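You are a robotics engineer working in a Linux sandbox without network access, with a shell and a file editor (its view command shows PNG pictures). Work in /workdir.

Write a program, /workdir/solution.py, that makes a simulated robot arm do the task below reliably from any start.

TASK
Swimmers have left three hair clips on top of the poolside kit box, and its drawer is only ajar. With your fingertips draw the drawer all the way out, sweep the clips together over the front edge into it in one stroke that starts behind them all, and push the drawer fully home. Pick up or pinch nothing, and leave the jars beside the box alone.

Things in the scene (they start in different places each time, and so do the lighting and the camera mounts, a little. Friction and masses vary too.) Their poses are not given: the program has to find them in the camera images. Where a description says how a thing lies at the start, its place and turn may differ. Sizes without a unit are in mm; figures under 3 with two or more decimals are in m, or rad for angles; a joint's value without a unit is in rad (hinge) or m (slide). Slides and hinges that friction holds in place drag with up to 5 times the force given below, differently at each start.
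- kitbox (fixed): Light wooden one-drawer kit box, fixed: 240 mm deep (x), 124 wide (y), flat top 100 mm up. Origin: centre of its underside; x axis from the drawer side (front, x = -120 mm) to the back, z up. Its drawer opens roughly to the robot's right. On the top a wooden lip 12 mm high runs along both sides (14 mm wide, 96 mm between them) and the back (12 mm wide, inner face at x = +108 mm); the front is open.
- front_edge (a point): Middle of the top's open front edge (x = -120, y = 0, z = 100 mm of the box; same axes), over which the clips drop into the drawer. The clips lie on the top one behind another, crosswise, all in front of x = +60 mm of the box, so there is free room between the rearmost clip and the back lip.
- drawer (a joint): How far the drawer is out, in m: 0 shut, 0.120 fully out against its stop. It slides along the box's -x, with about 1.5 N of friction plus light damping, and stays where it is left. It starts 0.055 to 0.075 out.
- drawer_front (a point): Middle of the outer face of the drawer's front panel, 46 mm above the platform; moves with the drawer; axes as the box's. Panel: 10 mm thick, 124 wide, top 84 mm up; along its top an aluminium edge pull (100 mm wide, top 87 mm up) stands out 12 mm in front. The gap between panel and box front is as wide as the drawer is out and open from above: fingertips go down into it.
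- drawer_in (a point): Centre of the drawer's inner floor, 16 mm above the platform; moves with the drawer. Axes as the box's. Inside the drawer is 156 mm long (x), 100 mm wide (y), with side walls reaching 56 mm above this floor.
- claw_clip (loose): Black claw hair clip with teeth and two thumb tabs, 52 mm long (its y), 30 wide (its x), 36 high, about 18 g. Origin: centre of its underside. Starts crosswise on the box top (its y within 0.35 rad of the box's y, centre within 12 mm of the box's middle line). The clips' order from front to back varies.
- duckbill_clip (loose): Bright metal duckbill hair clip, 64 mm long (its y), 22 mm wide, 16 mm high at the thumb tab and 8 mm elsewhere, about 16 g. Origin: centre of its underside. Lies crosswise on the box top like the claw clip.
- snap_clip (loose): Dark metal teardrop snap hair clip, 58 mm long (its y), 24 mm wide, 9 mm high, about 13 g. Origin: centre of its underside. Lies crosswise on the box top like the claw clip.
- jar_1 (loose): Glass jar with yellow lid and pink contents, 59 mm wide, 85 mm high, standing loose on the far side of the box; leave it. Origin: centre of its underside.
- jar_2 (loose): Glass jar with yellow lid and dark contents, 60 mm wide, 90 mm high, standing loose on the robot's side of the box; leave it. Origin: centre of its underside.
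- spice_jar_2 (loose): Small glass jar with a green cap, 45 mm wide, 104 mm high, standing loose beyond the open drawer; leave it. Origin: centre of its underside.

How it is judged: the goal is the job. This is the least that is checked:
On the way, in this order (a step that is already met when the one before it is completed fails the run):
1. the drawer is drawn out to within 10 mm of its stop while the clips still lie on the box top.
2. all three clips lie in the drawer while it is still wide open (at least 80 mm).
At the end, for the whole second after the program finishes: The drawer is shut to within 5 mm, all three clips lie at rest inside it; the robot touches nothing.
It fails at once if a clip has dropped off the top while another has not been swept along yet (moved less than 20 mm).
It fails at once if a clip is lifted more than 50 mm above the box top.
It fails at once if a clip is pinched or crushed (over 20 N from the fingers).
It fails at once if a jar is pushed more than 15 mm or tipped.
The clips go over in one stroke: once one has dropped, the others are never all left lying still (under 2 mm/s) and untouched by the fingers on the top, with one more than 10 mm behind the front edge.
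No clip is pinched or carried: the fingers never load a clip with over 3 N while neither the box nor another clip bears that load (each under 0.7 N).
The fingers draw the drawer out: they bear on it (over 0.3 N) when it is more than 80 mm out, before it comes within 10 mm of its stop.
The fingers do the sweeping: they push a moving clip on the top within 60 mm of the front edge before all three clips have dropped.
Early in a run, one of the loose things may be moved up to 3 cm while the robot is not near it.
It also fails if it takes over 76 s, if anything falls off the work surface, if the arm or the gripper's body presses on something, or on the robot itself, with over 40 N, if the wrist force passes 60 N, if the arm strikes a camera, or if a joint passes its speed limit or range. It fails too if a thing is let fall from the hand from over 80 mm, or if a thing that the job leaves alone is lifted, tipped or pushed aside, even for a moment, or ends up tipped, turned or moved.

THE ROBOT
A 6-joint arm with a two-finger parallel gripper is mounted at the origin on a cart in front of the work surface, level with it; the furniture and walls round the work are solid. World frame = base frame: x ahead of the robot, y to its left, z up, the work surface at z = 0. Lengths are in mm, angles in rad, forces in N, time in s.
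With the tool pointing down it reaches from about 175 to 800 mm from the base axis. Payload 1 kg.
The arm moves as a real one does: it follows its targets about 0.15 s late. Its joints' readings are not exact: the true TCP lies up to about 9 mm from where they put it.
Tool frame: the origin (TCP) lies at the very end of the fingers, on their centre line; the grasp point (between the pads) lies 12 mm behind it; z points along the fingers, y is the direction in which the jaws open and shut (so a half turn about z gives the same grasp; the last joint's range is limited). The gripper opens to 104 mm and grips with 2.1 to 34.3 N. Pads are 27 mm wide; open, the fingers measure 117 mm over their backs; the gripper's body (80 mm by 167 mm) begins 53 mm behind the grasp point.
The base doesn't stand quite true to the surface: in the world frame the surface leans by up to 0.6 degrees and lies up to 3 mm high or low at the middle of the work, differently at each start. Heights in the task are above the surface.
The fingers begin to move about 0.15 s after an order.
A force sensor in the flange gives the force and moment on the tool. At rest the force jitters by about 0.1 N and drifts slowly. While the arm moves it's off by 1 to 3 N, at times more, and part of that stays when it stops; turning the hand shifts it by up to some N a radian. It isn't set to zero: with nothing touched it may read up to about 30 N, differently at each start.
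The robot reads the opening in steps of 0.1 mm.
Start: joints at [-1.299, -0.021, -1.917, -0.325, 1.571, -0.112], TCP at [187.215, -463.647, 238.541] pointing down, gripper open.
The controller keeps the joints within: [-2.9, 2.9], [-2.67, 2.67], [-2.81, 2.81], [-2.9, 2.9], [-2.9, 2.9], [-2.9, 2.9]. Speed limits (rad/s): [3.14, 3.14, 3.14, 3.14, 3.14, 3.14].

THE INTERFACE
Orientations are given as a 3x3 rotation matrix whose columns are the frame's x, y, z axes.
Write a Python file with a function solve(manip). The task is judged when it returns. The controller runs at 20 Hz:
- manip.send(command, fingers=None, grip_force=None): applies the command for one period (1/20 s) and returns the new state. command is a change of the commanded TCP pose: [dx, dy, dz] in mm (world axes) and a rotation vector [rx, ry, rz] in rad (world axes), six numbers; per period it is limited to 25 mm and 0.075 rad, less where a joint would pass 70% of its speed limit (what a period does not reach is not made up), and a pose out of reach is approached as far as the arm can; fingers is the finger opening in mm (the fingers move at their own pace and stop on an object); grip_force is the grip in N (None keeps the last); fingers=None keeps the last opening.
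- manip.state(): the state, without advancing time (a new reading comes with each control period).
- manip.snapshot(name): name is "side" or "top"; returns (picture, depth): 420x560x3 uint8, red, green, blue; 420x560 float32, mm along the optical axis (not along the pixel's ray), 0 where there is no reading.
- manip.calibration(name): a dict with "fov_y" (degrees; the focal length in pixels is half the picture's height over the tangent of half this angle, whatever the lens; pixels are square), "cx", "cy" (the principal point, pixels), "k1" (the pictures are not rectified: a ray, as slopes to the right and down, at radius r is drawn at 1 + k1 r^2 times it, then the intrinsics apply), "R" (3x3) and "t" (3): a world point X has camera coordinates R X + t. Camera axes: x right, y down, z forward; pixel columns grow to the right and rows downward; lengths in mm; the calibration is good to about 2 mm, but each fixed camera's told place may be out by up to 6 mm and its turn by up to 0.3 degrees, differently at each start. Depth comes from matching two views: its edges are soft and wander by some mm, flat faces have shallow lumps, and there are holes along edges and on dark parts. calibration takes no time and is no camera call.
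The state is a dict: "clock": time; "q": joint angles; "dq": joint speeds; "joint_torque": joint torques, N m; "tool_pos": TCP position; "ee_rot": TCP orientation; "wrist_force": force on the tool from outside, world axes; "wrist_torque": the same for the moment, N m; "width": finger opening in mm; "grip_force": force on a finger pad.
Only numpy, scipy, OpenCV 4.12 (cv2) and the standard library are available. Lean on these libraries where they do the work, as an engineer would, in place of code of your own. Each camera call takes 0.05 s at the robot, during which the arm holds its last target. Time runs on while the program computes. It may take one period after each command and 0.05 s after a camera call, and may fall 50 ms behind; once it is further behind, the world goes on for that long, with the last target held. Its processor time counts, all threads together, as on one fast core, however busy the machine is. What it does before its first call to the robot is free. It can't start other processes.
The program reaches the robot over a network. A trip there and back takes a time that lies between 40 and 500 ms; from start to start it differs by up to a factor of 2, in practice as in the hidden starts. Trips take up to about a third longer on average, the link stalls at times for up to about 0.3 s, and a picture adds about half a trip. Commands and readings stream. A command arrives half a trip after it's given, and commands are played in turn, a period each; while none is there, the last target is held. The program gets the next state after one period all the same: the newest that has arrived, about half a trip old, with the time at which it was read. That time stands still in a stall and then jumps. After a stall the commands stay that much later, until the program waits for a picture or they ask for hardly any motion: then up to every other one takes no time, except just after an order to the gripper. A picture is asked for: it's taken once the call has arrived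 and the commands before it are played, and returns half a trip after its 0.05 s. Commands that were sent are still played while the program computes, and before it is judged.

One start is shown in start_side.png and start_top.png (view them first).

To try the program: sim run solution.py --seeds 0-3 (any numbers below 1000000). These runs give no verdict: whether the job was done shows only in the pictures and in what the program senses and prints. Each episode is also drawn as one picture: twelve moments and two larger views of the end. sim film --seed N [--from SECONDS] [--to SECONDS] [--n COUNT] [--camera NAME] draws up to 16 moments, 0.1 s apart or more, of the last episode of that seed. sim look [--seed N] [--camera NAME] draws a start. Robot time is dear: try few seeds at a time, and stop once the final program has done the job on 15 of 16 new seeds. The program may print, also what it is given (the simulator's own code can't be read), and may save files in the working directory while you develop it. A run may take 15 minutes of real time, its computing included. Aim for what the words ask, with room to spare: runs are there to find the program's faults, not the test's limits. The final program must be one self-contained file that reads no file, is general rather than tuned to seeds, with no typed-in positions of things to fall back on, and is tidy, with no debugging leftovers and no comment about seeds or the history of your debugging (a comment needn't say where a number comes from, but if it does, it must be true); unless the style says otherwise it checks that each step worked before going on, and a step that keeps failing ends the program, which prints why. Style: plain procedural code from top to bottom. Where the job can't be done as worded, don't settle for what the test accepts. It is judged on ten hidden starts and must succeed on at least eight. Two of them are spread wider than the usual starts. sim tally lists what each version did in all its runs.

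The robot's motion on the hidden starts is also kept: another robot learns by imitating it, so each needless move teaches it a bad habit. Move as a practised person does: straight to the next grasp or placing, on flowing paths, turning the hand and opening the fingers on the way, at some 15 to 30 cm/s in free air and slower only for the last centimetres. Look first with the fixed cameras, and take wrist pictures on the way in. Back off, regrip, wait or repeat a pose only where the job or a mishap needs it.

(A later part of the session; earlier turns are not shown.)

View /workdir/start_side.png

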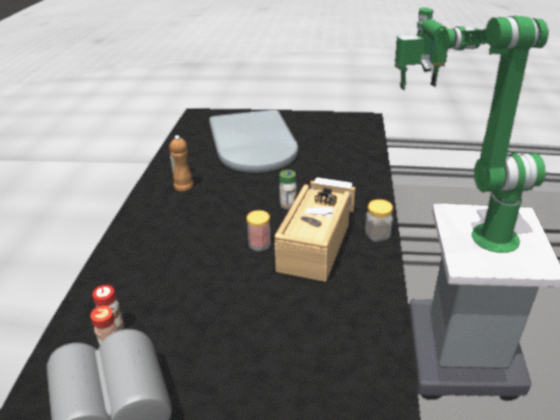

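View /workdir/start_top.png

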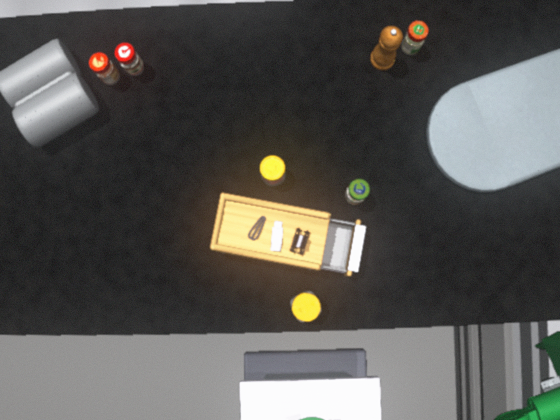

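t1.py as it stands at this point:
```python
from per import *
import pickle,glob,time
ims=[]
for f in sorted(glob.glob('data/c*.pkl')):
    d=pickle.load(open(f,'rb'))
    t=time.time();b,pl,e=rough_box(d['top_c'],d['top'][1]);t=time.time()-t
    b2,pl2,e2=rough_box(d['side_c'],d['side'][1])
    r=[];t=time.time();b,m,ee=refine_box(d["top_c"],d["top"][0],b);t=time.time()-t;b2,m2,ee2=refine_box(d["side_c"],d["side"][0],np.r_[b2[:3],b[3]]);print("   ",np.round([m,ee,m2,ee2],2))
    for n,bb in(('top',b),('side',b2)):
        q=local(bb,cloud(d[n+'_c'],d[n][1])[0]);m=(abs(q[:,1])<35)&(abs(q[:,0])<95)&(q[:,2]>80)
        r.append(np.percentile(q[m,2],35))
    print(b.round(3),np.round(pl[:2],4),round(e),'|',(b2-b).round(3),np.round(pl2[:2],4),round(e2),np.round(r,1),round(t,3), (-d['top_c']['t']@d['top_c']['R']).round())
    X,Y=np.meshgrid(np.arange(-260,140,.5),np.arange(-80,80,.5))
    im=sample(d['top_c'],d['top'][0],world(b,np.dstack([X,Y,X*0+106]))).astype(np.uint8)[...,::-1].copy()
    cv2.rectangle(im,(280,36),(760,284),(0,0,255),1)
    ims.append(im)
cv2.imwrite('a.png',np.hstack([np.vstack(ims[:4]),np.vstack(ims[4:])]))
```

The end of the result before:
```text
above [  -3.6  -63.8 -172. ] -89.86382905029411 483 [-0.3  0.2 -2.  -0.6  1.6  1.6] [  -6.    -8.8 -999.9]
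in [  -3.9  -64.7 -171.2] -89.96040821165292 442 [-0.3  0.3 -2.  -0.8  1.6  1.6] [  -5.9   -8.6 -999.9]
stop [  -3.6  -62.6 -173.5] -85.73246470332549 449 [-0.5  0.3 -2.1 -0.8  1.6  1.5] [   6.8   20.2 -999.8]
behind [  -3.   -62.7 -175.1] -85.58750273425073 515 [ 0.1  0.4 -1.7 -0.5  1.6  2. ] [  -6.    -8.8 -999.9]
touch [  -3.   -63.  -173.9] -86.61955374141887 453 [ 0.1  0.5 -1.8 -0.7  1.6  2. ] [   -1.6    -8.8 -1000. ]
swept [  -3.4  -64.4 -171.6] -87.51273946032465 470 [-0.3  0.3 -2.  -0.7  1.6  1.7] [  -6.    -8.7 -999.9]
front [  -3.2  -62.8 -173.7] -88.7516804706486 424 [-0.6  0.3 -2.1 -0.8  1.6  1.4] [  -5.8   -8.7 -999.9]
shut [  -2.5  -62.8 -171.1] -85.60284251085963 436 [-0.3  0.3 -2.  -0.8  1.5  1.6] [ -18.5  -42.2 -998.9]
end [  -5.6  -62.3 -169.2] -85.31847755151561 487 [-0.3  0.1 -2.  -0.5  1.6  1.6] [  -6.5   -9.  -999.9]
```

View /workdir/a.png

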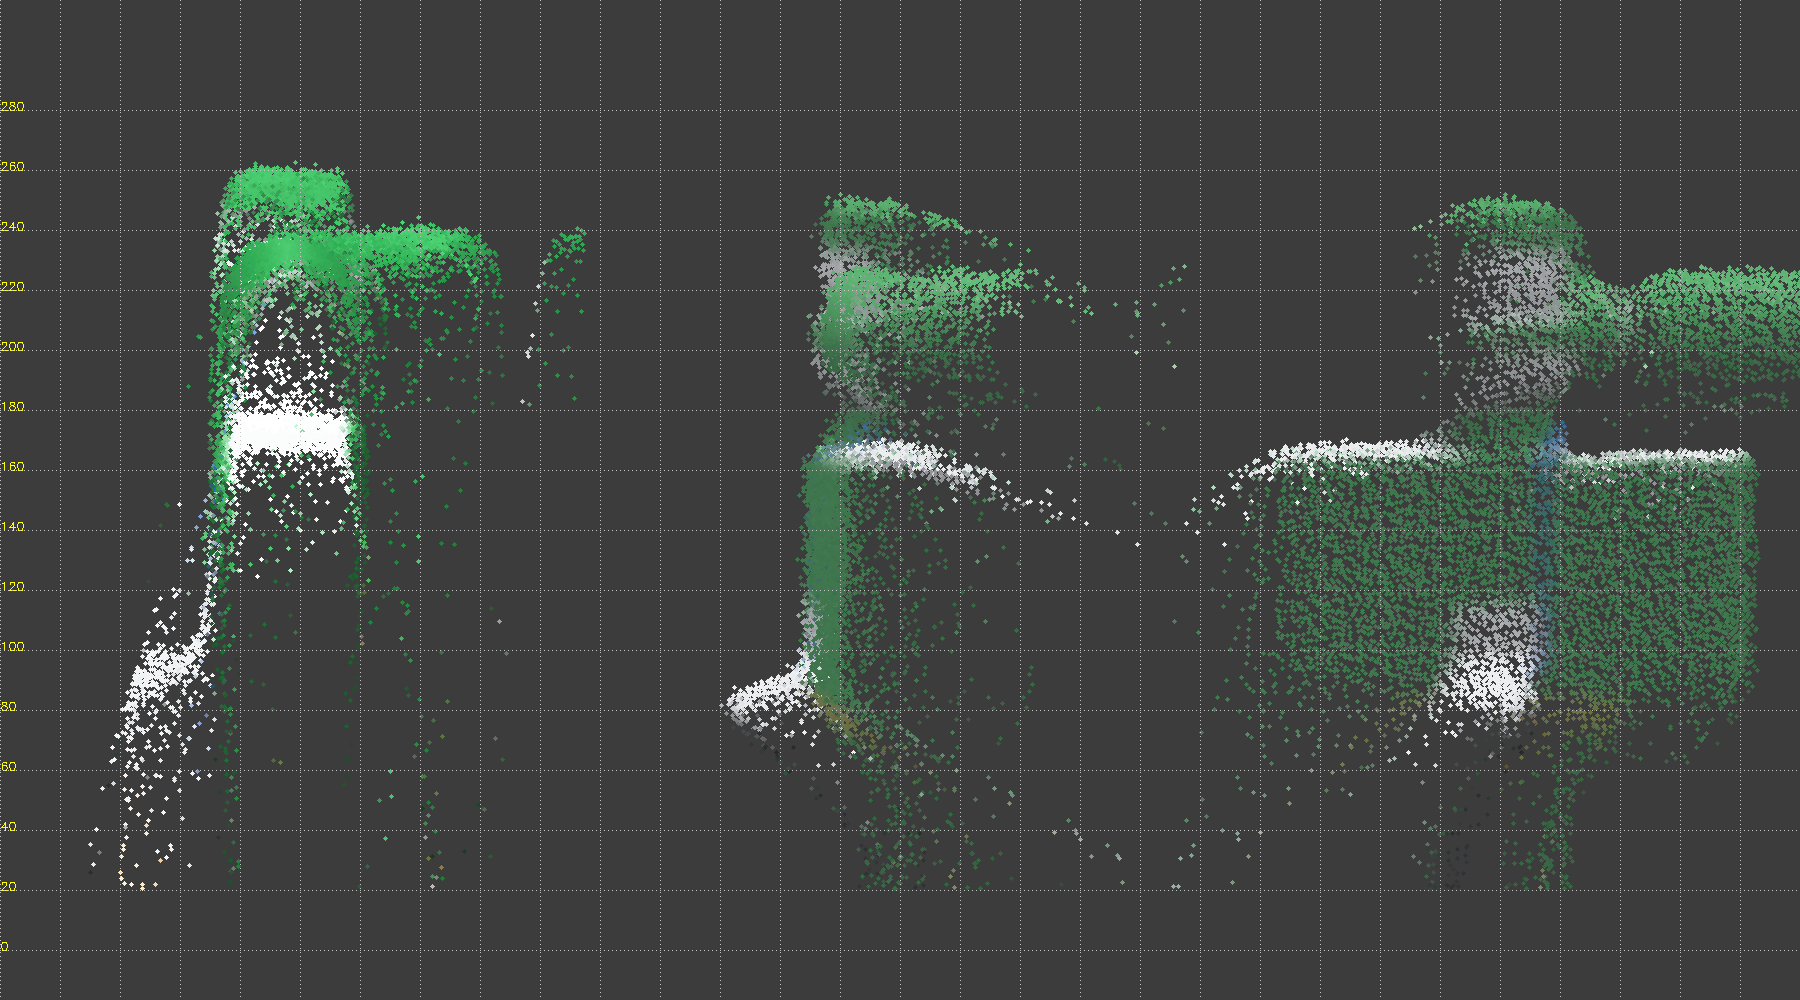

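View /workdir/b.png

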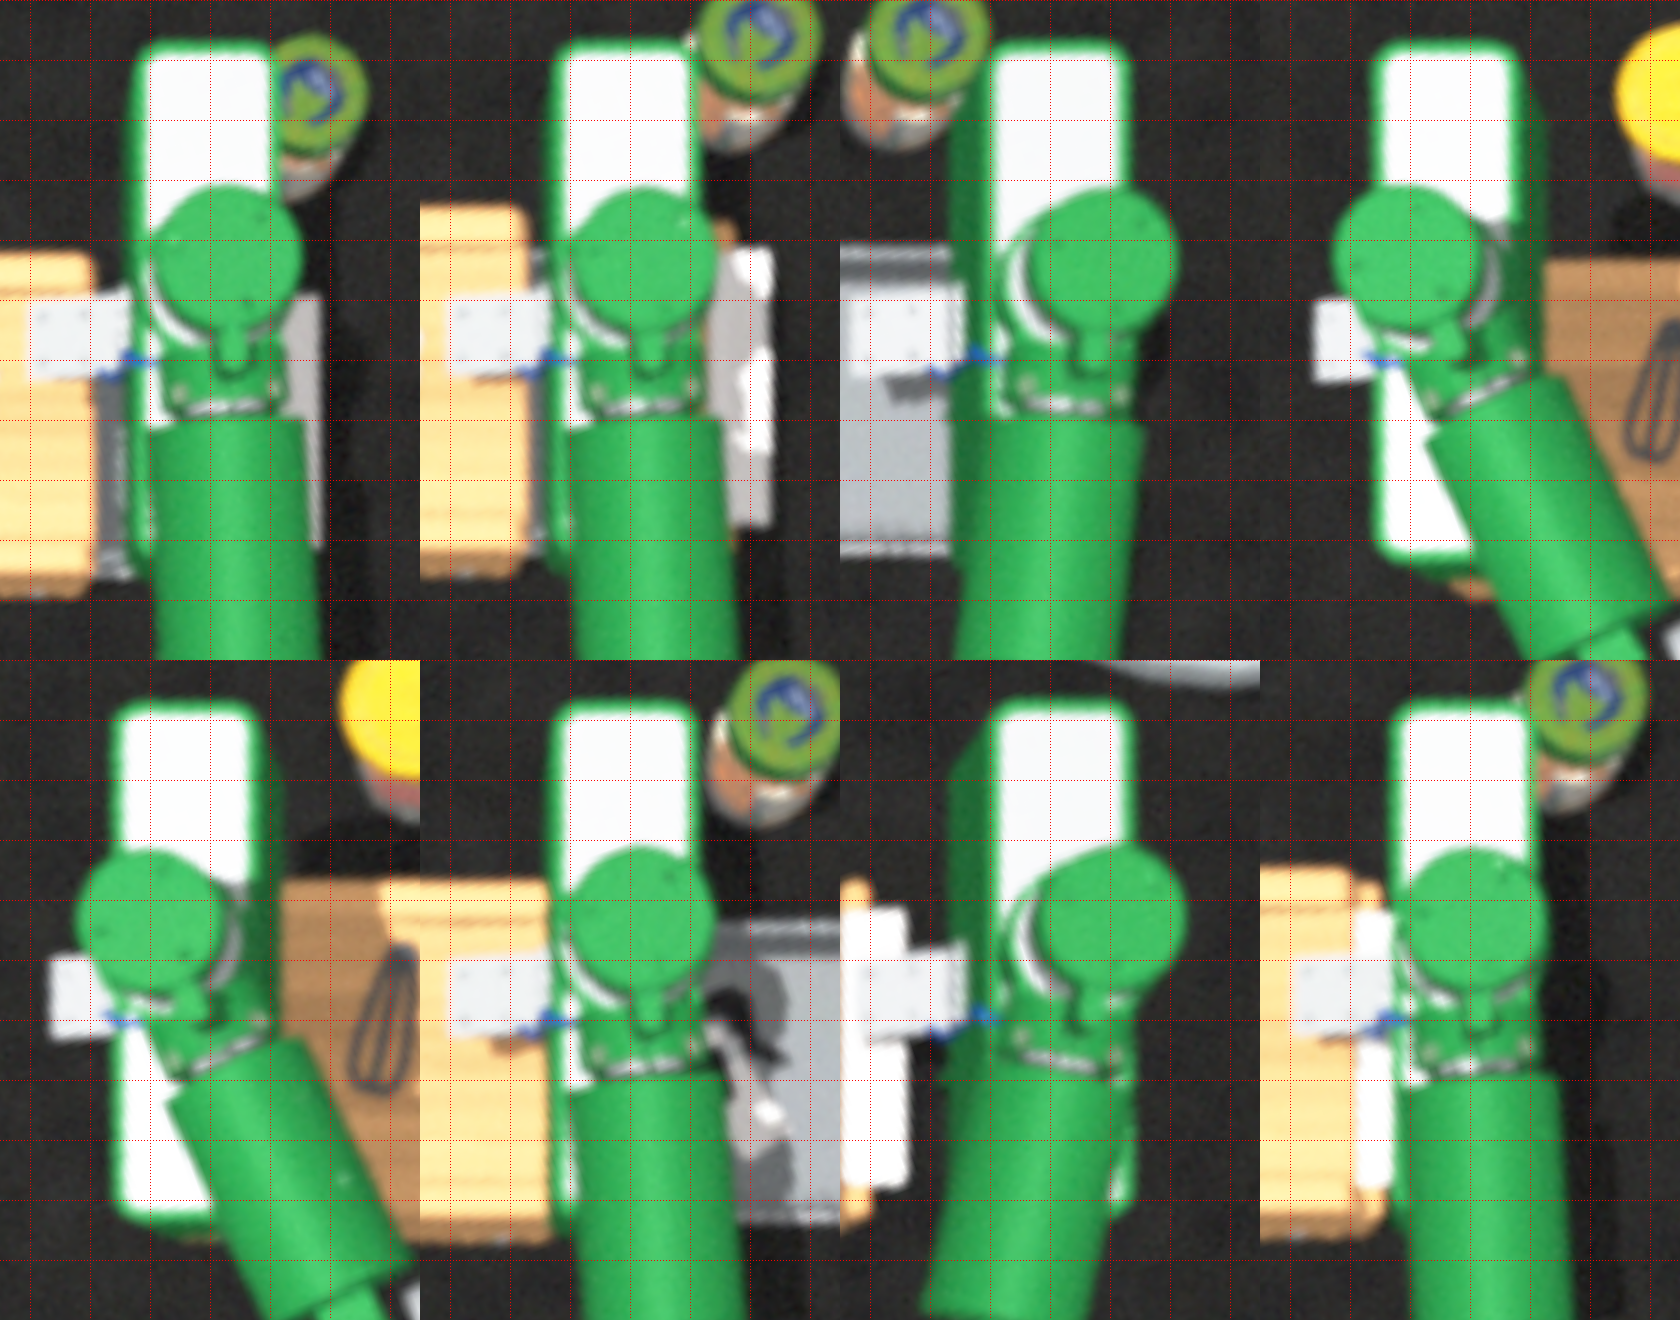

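```bash
cd /workdir; cat > solution.py <<'E'
"""Draw the kit box's drawer out, sweep the three hair clips into it, push it home.

The hand points down throughout, fingers a little apart and side by side across
the box. Places are in the box frame (mm): x from the drawer to the back, z up.
A frame is a pair (rotation, origin) in the world.
"""
import cv2
import numpy as np
from scipy import ndimage, optimize
from scipy.spatial.transform import Rotation

PERIOD = 0.05

# The box and its drawer.
HALF_LENGTH, HALF_WIDTH = 120.0, 62.0
TOP, LIP_TOP, BACK_LIP = 100.0, 112.0, 108.0
TRAVEL = 120.0
PULL_DEPTH = 22.0               # from the panel's inner face to the front of its pull

# The hand.
HALF_PAD = 13.5
OPENING = 28.0                  # leaves equal gaps between the fingers and to each lip
PLATE_HEIGHT = 167.0            # the white plate on the gripper's body, above the TCP
PLATE_HALF_WIDTH, PLATE_HALF_LENGTH = 20.5, 80.5

# Heights of the fingertips.
HOVER_Z, DRAWER_Z, OVER_CLIPS_Z = 128.0, 72.0, 154.0
SWEEP_CLEARANCE = 2.5

# Speeds (mm/s), acceleration (mm/s^2) and forces (N).
FREE, NEAR, SWEEP, SLIDE, CREEP = 280.0, 150.0, 90.0, 75.0, 35.0
ACCELERATION = 700.0
TOUCH_FORCE, BUMP_FORCE = 4.0, 20.0


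class StepFailed(Exception):
    """A step did not work; the message says why."""


# ---------------------------------------------------------------- geometry

def to_world(frame, points):
    return np.asarray(points, float) @ frame[0].T + frame[1]


def to_local(frame, points):
    return (np.asarray(points, float) - frame[1]) @ frame[0]


def frame_on_surface(plane, x, y, yaw):
    """The frame standing at (x, y) on the surface z = plane . (x, y, 1)."""
    lean = Rotation.from_rotvec([plane[1], -plane[0], 0.0])
    return (lean * Rotation.from_euler("z", yaw)).as_matrix(), np.array([x, y, plane @ [x, y, 1]])


# ------------------------------------------------------------------ vision

def look(manip):
    """A picture from the top camera, with its depth as world points."""
    picture, depth = manip.snapshot("top")
    cal = manip.calibration("top")
    focal = depth.shape[0] / 2 / np.tan(np.radians(cal["fov_y"]) / 2)
    matrix = np.array([[focal, 0, cal["cx"]], [0, focal, cal["cy"]], [0, 0, 1]])
    rows, cols = np.nonzero(depth > 0)
    pixels = np.column_stack([cols, rows]).astype(np.float32)[:, None]
    rays = cv2.undistortPoints(pixels, matrix, np.array([cal["k1"], 0, 0, 0]))[:, 0]
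    points = np.column_stack([rays, np.ones(len(rays))]) * depth[rows, cols, None]
    return {"picture": picture.astype(np.float32), "points": (points - cal["t"]) @ cal["R"],
            "cal": cal, "focal": focal, "eye": -cal["t"] @ cal["R"]}


def project(view, points):
    cal = view["cal"]
    seen = points @ cal["R"].T + cal["t"]
    slope = seen[..., :2] / seen[..., 2:]
    slope = slope * (1 + cal["k1"] * (slope ** 2).sum(-1, keepdims=True))
    return slope * view["focal"] + [cal["cx"], cal["cy"]]


def colours_at(view, pixels):
    return cv2.remap(view["picture"], pixels.astype(np.float32), None, cv2.INTER_LINEAR)


def rectify(view, frame, xs, ys, z):
    """The picture laid flat on a frame's plane at height z, indexed [x, y]."""
    x, y = np.meshgrid(xs, ys, indexing="ij")
    return colours_at(view, project(view, to_world(frame, np.dstack([x, y, np.full(x.shape, z)]))))


def woodiness(colours):
    return colours[..., 0] - colours[..., 2]


def find_box(view):
    """The box's frame: the surface and a first place from depth, then its outline."""
    points = view["points"]
    points = points[(points[:, 0] > 200) & (points[:, 0] < 850) & (np.abs(points[:, 1]) < 500)]
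    low = points[np.abs(points[:, 2]) < 25][::5]
    design = np.column_stack([low[:, :2], np.ones(len(low))])
    plane = np.array([0.0, 0.0, np.median(low[:, 2])])
    for tolerance in (12, 8, 5, 4):
        near = np.abs(design @ plane - low[:, 2]) < tolerance
        plane = np.linalg.lstsq(design[near], low[near, 2], rcond=None)[0]

    # A map, in 2 mm cells, of what is as high as the top and broader than a jar.
    height = points[:, 2] - points[:, :2] @ plane[:2] - plane[2]
    cells = ((points[(height > 88) & (height < 145), :2] - [200, -500]) / 2).astype(int)
    grid = np.zeros((500, 325), np.uint8)
    grid[cells[:, 1], cells[:, 0]] = 1
    grid = ndimage.binary_fill_holes(cv2.morphologyEx(grid, cv2.MORPH_CLOSE, np.ones((3, 3))))
    grid = cv2.morphologyEx(grid.astype(np.uint8), cv2.MORPH_OPEN,
                            cv2.getStructuringElement(cv2.MORPH_ELLIPSE, (41, 41)))
    candidates = []
    for contour in cv2.findContours(grid, cv2.RETR_EXTERNAL, cv2.CHAIN_APPROX_NONE)[0]:
        (x, y), (a, b), angle = cv2.minAreaRect(contour)
        misfit = abs(max(a, b) - HALF_LENGTH) + abs(min(a, b) - HALF_WIDTH)
        yaw = np.radians(angle if a > b else angle + 90) % np.pi    # drawer to the robot's right
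        candidates.append((misfit, 2 * x + 201, 2 * y - 499, yaw))
    if not candidates or min(candidates)[0] > 20:
        raise StepFailed("the kit box is not in the top camera's view")
    return fit_outline(view, plane, min(candidates)[1:])


def fit_outline(view, plane, guess):
    """Refine (x, y, yaw) so that the box's silhouette lies on the edge of the wood."""
    corners = [[x, y, z] for x in (-HALF_LENGTH, HALF_LENGTH)
               for y in (-HALF_WIDTH, HALF_WIDTH) for z in (0, LIP_TOP)]

    def corner_pixels(fit):
        return project(view, to_world(frame_on_surface(plane, *fit[:3]), corners))

    def outside(fit, first, second, edge_pixels):
        pixels = corner_pixels(fit)
        side, offset = pixels[second] - pixels[first], edge_pixels - pixels[first]
        across = offset[:, 0] * side[:, 1] - offset[:, 1] * side[:, 0]
        return across / np.linalg.norm(side, axis=1) - fit[3]

    fit = np.append(guess, 0.0)     # the last term is how far the blur swells the outline
    for reach in (7, 4, 4):
        steps = np.arange(-reach, reach + 0.1, 0.2)
        pixels = corner_pixels(fit)
        hull = cv2.convexHull(pixels.astype(np.float32), returnPoints=False)[:, 0]
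        edges = []
        for first, second in zip(hull, np.roll(hull, -1)):
            side = pixels[second] - pixels[first]
            length = np.linalg.norm(side)
            if length < 25:
                continue
            normal = np.array([side[1], -side[0]]) / length
            stations = pixels[first] + np.linspace(0.12, 0.88, int(length / 2))[:, None] * side
            profiles = woodiness(colours_at(view, stations[:, None] + steps[:, None] * normal))
            for station, profile in zip(stations, profiles):
                inner, outer = profile[:8].mean(), profile[-5:].mean()
                if inner - outer > 20:
                    last = np.flatnonzero(profile > (inner + outer) / 2)[-1]
                    edges.append((first, second, station + steps[last] * normal))
        if len(edges) < 40:
            raise StepFailed("the kit box's outline is not clear")
        fit = optimize.least_squares(outside, fit, args=[np.array(part) for part in zip(*edges)],
                                     loss="soft_l1", f_scale=0.3, x_scale=[1, 1, 0.01, 1]).x
    return frame_on_surface(plane, *fit[:3])


def drawer_opening(view, box):
    """How far the drawer is out, from the ridge that its panel and pull make."""
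    x, y, z = to_local(box, view["points"]).T
    ridge = (x < -HALF_LENGTH - 15) & (x > -280) & (np.abs(y) < 40) & (z > 72) & (z < 98)
    if ridge.sum() < 40:
        raise StepFailed("the drawer's front is not in view")
    return -np.median(x[ridge]) - HALF_LENGTH - PULL_DEPTH / 2


def clip_points(view, box):
    """The (x, y) of everything on the box top that is not wood, one per square mm."""
    xs, ys = np.arange(-HALF_LENGTH + 5, BACK_LIP - 5), np.arange(-44.0, 45)
    colours = rectify(view, box, xs, ys, TOP + 5)
    wood, red = woodiness(colours), colours[..., 0]
    mask = (wood < 0.45 * np.median(wood)) | (red < 0.4 * np.median(red))
    labels, _ = ndimage.label(ndimage.binary_fill_holes(mask))
    i, j = np.nonzero((labels > 0) & (np.bincount(labels.ravel())[labels] > 120))
    return np.column_stack([xs[i], ys[j]])


def hand_error(view, state):
    """Where the camera sees the hand, less where the joints put it (world axes).

    It is measured on the end of the gripper's white plate that points away from the robot.
    """
    hand = state["ee_rot"], state["tool_pos"]
    cell, search, rim = 0.5, 24.0, 3.0
    xs = np.arange(-PLATE_HALF_WIDTH - rim, PLATE_HALF_WIDTH + rim, cell) + cell / 2
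    ys = np.arange(-PLATE_HALF_LENGTH - rim, -PLATE_HALF_LENGTH + 28, cell) + cell / 2
    inside = np.minimum(PLATE_HALF_WIDTH - np.abs(xs)[:, None], ys + PLATE_HALF_LENGTH)
    template = (np.sign(inside) * (inside < rim)).astype(np.float32)
    white = rectify(view, hand, np.arange(xs[0] - search, xs[-1] + search, cell),
                    np.arange(ys[0] - search, ys[-1] + search, cell), -PLATE_HEIGHT).min(axis=2)
    _, score, _, (j, i) = cv2.minMaxLoc(cv2.matchTemplate(white, template, cv2.TM_CCOEFF_NORMED))
    shift = np.array([i * cell - search, j * cell - search, 0.0])

    # Slide that match along the camera's ray to the height that the depth gives.
    middle = np.array([0.0, -PLATE_HALF_LENGTH + 18, -PLATE_HEIGHT])
    points = to_local(hand, view["points"])
    patch = points[(np.abs(points - middle - shift) < [13, 10, 25]).all(axis=1)]
    if score < 0.4 or len(patch) < 20:
        raise StepFailed("the hand is not where the camera should see it")
    eye = to_local(hand, view["eye"])
    ray = middle + shift - eye
    seen = eye + ray * (np.median(patch[:, 2]) - eye[2]) / ray[2]
    return hand[0] @ (seen - middle)


# ------------------------------------------------------------------ motion
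# The arm is a dict: "manip", the commanded TCP "target", the "box" frame as the joints see it.

def step_to(arm, target, turn=(0.0, 0.0, 0.0)):
    state = arm["manip"].send([*(target - arm["target"]), *turn], fingers=OPENING)
    arm["target"] = target
    return state


def hold(arm, periods):
    for _ in range(periods):
        step_to(arm, arm["target"])


def tip(arm):
    return to_local(arm["box"], arm["manip"].state()["tool_pos"])


def plan(start, legs):
    """One point per period along legs (end, speed, corner radius), from rest to rest."""
    corners = np.array([start] + [leg[0] for leg in legs], float)
    lengths = np.linalg.norm(np.diff(corners, axis=0), axis=1)
    points, limits = [corners[0]], [0.0]
    for k, (_, speed, radius) in enumerate(legs):
        corner, curve = corners[k + 1], []
        entry = corner
        if k + 1 < len(legs):
            entry = corner + (corners[k] - corner) * min(radius / lengths[k], 0.5)
            leave = corner + (corners[k + 2] - corner) * min(radius / lengths[k + 1], 0.5)
            u = np.linspace(0, 1, 16)[1:, None]
            curve = (1 - u) ** 2 * entry + 2 * u * (1 - u) * corner + u ** 2 * leave
        count = int(np.linalg.norm(entry - points[-1]) / 0.5)
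        stretch = [*np.linspace(points[-1], entry, count + 1)[1:], *curve]
        points += stretch
        limits += [speed] * len(stretch)
    points, speed = np.array(points), np.array(limits)
    gaps = np.linalg.norm(np.diff(points, axis=0), axis=1)
    headings = np.diff(points, axis=0) / gaps[:, None]
    curvature = np.linalg.norm(np.diff(headings, axis=0), axis=1) / gaps[1:]
    speed[1:-1] = np.minimum(speed[1:-1], np.sqrt(ACCELERATION / (curvature + 1e-9)))
    speed[-1] = 0.0
    along = np.append(0.0, np.cumsum(gaps))
    gain = 2 * ACCELERATION * along
    rising = np.minimum.accumulate(speed ** 2 - gain) + gain
    falling = np.minimum.accumulate((speed ** 2 + gain)[::-1])[::-1] - gain
    speed = np.sqrt(np.maximum(np.minimum(rising, falling), 0.0))
    times = np.append(0.0, np.cumsum(2 * gaps / (speed[1:] + speed[:-1])))
    ticks = np.linspace(0, times[-1], int(np.ceil(times[-1] / PERIOD)) + 1)[1:]
    return np.column_stack([np.interp(ticks, times, axis) for axis in points.T])


def move(arm, legs, square_up=False):
    """Follow the legs (box frame), squaring the hand up to the box on the way if asked.

    Returns False, with the pressure taken off, if the hand bumps into something.
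    """
    state = arm["manip"].state()
    rest_force = state["wrist_force"]
    path = to_world(arm["box"], plan(to_local(arm["box"], arm["target"]), legs))
    turn = np.zeros(3)
    if square_up:
        square = arm["box"][0] @ np.diag([-1.0, 1.0, -1.0])
        turn = Rotation.from_matrix(square @ state["ee_rot"].T).as_rotvec()
    shares = np.diff(0.5 - 0.5 * np.cos(np.linspace(0, np.pi, len(path) + 1)))
    for point, share in zip(path, shares):
        state = step_to(arm, point, share * turn)
        if np.linalg.norm(state["wrist_force"] - rest_force) > BUMP_FORCE:
            for back in np.linspace(point, state["tool_pos"], 5)[1:]:
                step_to(arm, back)
            return False
    return True


def must_move(arm, legs, doing, square_up=False):
    if not move(arm, legs, square_up):
        raise StepFailed(f"the hand bumped into something while {doing}")


def seat_drawer(arm, end_x, direction):
    """Whether the fingers, sent a little past end_x, are held there by the drawer's stop."""
    for _ in range(3):
        hold(arm, 8)
        sent, reached = to_local(arm["box"], arm["target"]), tip(arm)[0]
        if direction * (sent[0] - reached) > 1.5 and direction * (end_x - reached) < 3.5:
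            return True
        if not move(arm, [(sent + [4 * direction, 0, 0], CREEP, 0)]):
            break
    return False


def touch_top(arm):
    """Lower the fingertips until they feel the box top; returns their height there."""
    down = -arm["box"][0][:, 2]
    rest_force = arm["manip"].state()["wrist_force"]
    for _ in range(100):
        # The target leads the measured tip by little, so a late reading cannot build up force.
        lead = tip(arm)[2] - to_local(arm["box"], arm["target"])[2]
        state = step_to(arm, arm["target"] + down * np.clip(3.5 - lead, 0.0, 0.6))
        height = tip(arm)[2]
        if (rest_force - state["wrist_force"]) @ down > TOUCH_FORCE:
            if height > TOP + 7:
                raise StepFailed("the fingertips landed on something above the box top")
            return height
        if height < TOP - 10:
            break
    raise StepFailed("the fingertips did not find the box top")


# ----------------------------------------------------------------- the job

def do_job(manip):
    view = look(manip)
    box = find_box(view)
    gap_x = -HALF_LENGTH - drawer_opening(view, box) / 2
    arm = {"manip": manip, "target": manip.state()["tool_pos"], "box": box}

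    # Come over the gap, and there learn how the joints and the camera disagree.
    must_move(arm, [((gap_x, 0, HOVER_Z + 25), FREE, 40), ((gap_x, 0, HOVER_Z), NEAR, 0)],
              "reaching for the drawer", square_up=True)
    hold(arm, 5)
    view = look(manip)
    state = manip.state()
    arm["target"] = state["tool_pos"]
    arm["box"] = box[0], box[1] - hand_error(view, state)

    # Dip into the gap and draw the drawer out to its stop.
    out_x = -HALF_LENGTH - TRAVEL + HALF_PAD
    must_move(arm, [((gap_x, 0, DRAWER_Z), NEAR, 12), ((out_x + 6, 0, DRAWER_Z), SLIDE, 2),
                    ((out_x - 5, 0, DRAWER_Z), CREEP, 0)], "drawing the drawer out", square_up=True)
    if not seat_drawer(arm, out_x, -1):
        raise StepFailed("the drawer did not come out to its stop")

    # Go over the clips and set the fingertips down behind the rearmost one.
    clips = clip_points(look(manip), box)
    if len(clips) == 0:
        raise StepFailed("no clips are seen on the box top")
    rear_x = clips[:, 0].max()
    if BACK_LIP - rear_x < 2 * HALF_PAD + 2:
        raise StepFailed("there is no room for the fingers behind the clips")
    rear_span = np.percentile(clips[clips[:, 0] > rear_x - 30, 1], [1, 99])
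    start_x = min((rear_x + BACK_LIP) / 2, rear_x + HALF_PAD + 15)
    start_y = np.clip(rear_span.mean(), -20, 20)
    must_move(arm, [((out_x + 10, 0, DRAWER_Z + 2), NEAR, 8),
                    ((-HALF_LENGTH - 45, 0, OVER_CLIPS_Z), FREE, 40),
                    ((start_x, start_y, OVER_CLIPS_Z), FREE, 22),
                    ((start_x, start_y, TOP + 6), NEAR, 0)], "going behind the clips")
    sweep_z = touch_top(arm) + SWEEP_CLEARANCE

    # One stroke: take up the rearmost clip squarely, steer it to the middle line and carry
    # on over the edge, across the drawer and down in front of its pull.
    shut_x = -HALF_LENGTH - PULL_DEPTH - HALF_PAD
    front_x = shut_x - TRAVEL - 12
    must_move(arm, [((start_x, start_y, sweep_z), CREEP, 1.5),
                    ((rear_x, start_y, sweep_z), SWEEP, 10),
                    ((rear_x - 70, 0, sweep_z), SWEEP, 10),
                    ((-HALF_LENGTH - 15, 0, sweep_z), SWEEP, 10),
                    ((front_x, 0, LIP_TOP), FREE, 18),
                    ((front_x, 0, DRAWER_Z), NEAR, 0)], "sweeping the clips")
    view = look(manip)
    if len(clip_points(view, box)):
        raise StepFailed("the stroke left a clip on the box top")

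    # Push the drawer home and take the hand away.
    shut = (move(arm, [((shut_x - 6, 0, DRAWER_Z), SLIDE, 2), ((shut_x + 5, 0, DRAWER_Z), CREEP, 0)])
            and seat_drawer(arm, shut_x, +1))
    x = tip(arm)[0]
    must_move(arm, [((x - 15, 0, DRAWER_Z + 2), NEAR, 10), ((x - 30, 0, HOVER_Z), FREE, 0)],
              "leaving the drawer")
    if not shut:
        raise StepFailed(f"the drawer stuck {shut_x - x:.0f} mm short of home")


def solve(manip):
    try:
        do_job(manip)
        print("done: the clips are in the drawer and it is shut")
    except StepFailed as reason:
        print("stopped:", reason)
E
cat > t4.py <<'E'
from solution import *
import pickle,glob,time
np.set_printoptions(suppress=True,linewidth=200,precision=2)
class M:
    def __init__(s,p,c):s.p=p;s.c=c
    def snapshot(s,n):return s.p
    def calibration(s,n):return s.c
if __name__=='__main__':
  ims=[]
  for f in sorted(glob.glob('data/c*.pkl')):
    d=pickle.load(open(f,'rb'))
    t=time.time();v=look(M(d['top'],d['top_c']));t1=time.time();b=find_box(v);o=drawer_opening(v,b);c=clip_points(v,b)
    b2=find_box(look(M(d['top2'],d['top_c'])))
    print(b[1],b2[1]-b[1],o,len(c),c.max(0),t1-t,time.time()-t1)
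    im=rectify(v,b,np.arange(-260,140,.5),np.arange(-80,80,.5),112).transpose(1,0,2).astype(np.uint8)[...,::-1].copy()
    cv2.rectangle(im,(280,36),(760,284),(0,0,255),1);im[(c[:,1]*2+160).astype(int),(c[:,0]*2+520).astype(int)]=(255,0,0);im[:,int(280-2*o)]=(0,255,0)
    ims.append(im)
  cv2.imwrite('a.png',np.hstack([np.vstack(ims[:4]),np.vstack(ims[4:])]))
  d=pickle.load(open('data/e5691.pkl','rb'));b=find_box(look(M(d['pics'][0][1],d['cal']['top'])))
  for tag,a,c,s in d['pics'][1:]:
    v=look(M(a,d['cal']['top']));print(tag,hand_error(v,s)@b[0],len(clip_points(v,b)))
E
python3 t4.py
```

View /workdir/a.png

```text
[569.33  46.58   1.15] [-0.04 -0.03 -0.01] 66.46997082542097 2928 [42. 44.] 0.06464457511901855 0.24112915992736816
[575.47  72.91   6.31] [-0.1   0.03  0.11] 55.03952249873481 3162 [45. 38.] 0.04735851287841797 0.2242434024810791
[537.55  50.24  -1.07] [ 0.04 -0.03 -0.21] 65.02288022598142 2728 [38. 39.] 0.039273977279663086 0.21135640144348145
[455.41 116.24  -9.82] [0.   0.05 0.03] 65.8534603245609 2450 [45. 23.] 0.03760075569152832 0.21792173385620117
[498.5   93.44  -8.8 ] [-0.01  0.02  0.15] 55.17849464539768 2356 [37. 32.] 0.04346752166748047 0.2203376293182373
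[517.1  217.24  -2.98] [ 0.05 -0.06 -0.01] 59.98051616952043 2522 [39. 40.] 0.03658604621887207 0.1792154312133789
[545.4  104.59   1.87] [-0.07 -0.   -0.1 ] 59.54447433955812 2063 [41. 44.] 0.026575326919555664 0.15086650848388672
[488.21 110.86   4.58] [-0.01 -0.03  0.06] 63.72529977093754 2530 [45. 32.] 0.024860143661499023 0.13660073280334473
above [ 2.99 -4.21  5.46] 3574
in [ 3.41 -4.92  4.89] 3628
stop [ 2.66 -4.43  7.15] 2917
behind [ 3.9  -3.46  8.54] 7094
touch [ 4.65 -4.4   7.07] 7231
swept [ 3.36 -4.88  4.95] 1186
front [ 2.04 -4.87  7.37] 0
shut [ 3.33 -5.03  4.4 ] 548
end [ 4.79 -3.82  2.86] 220
```

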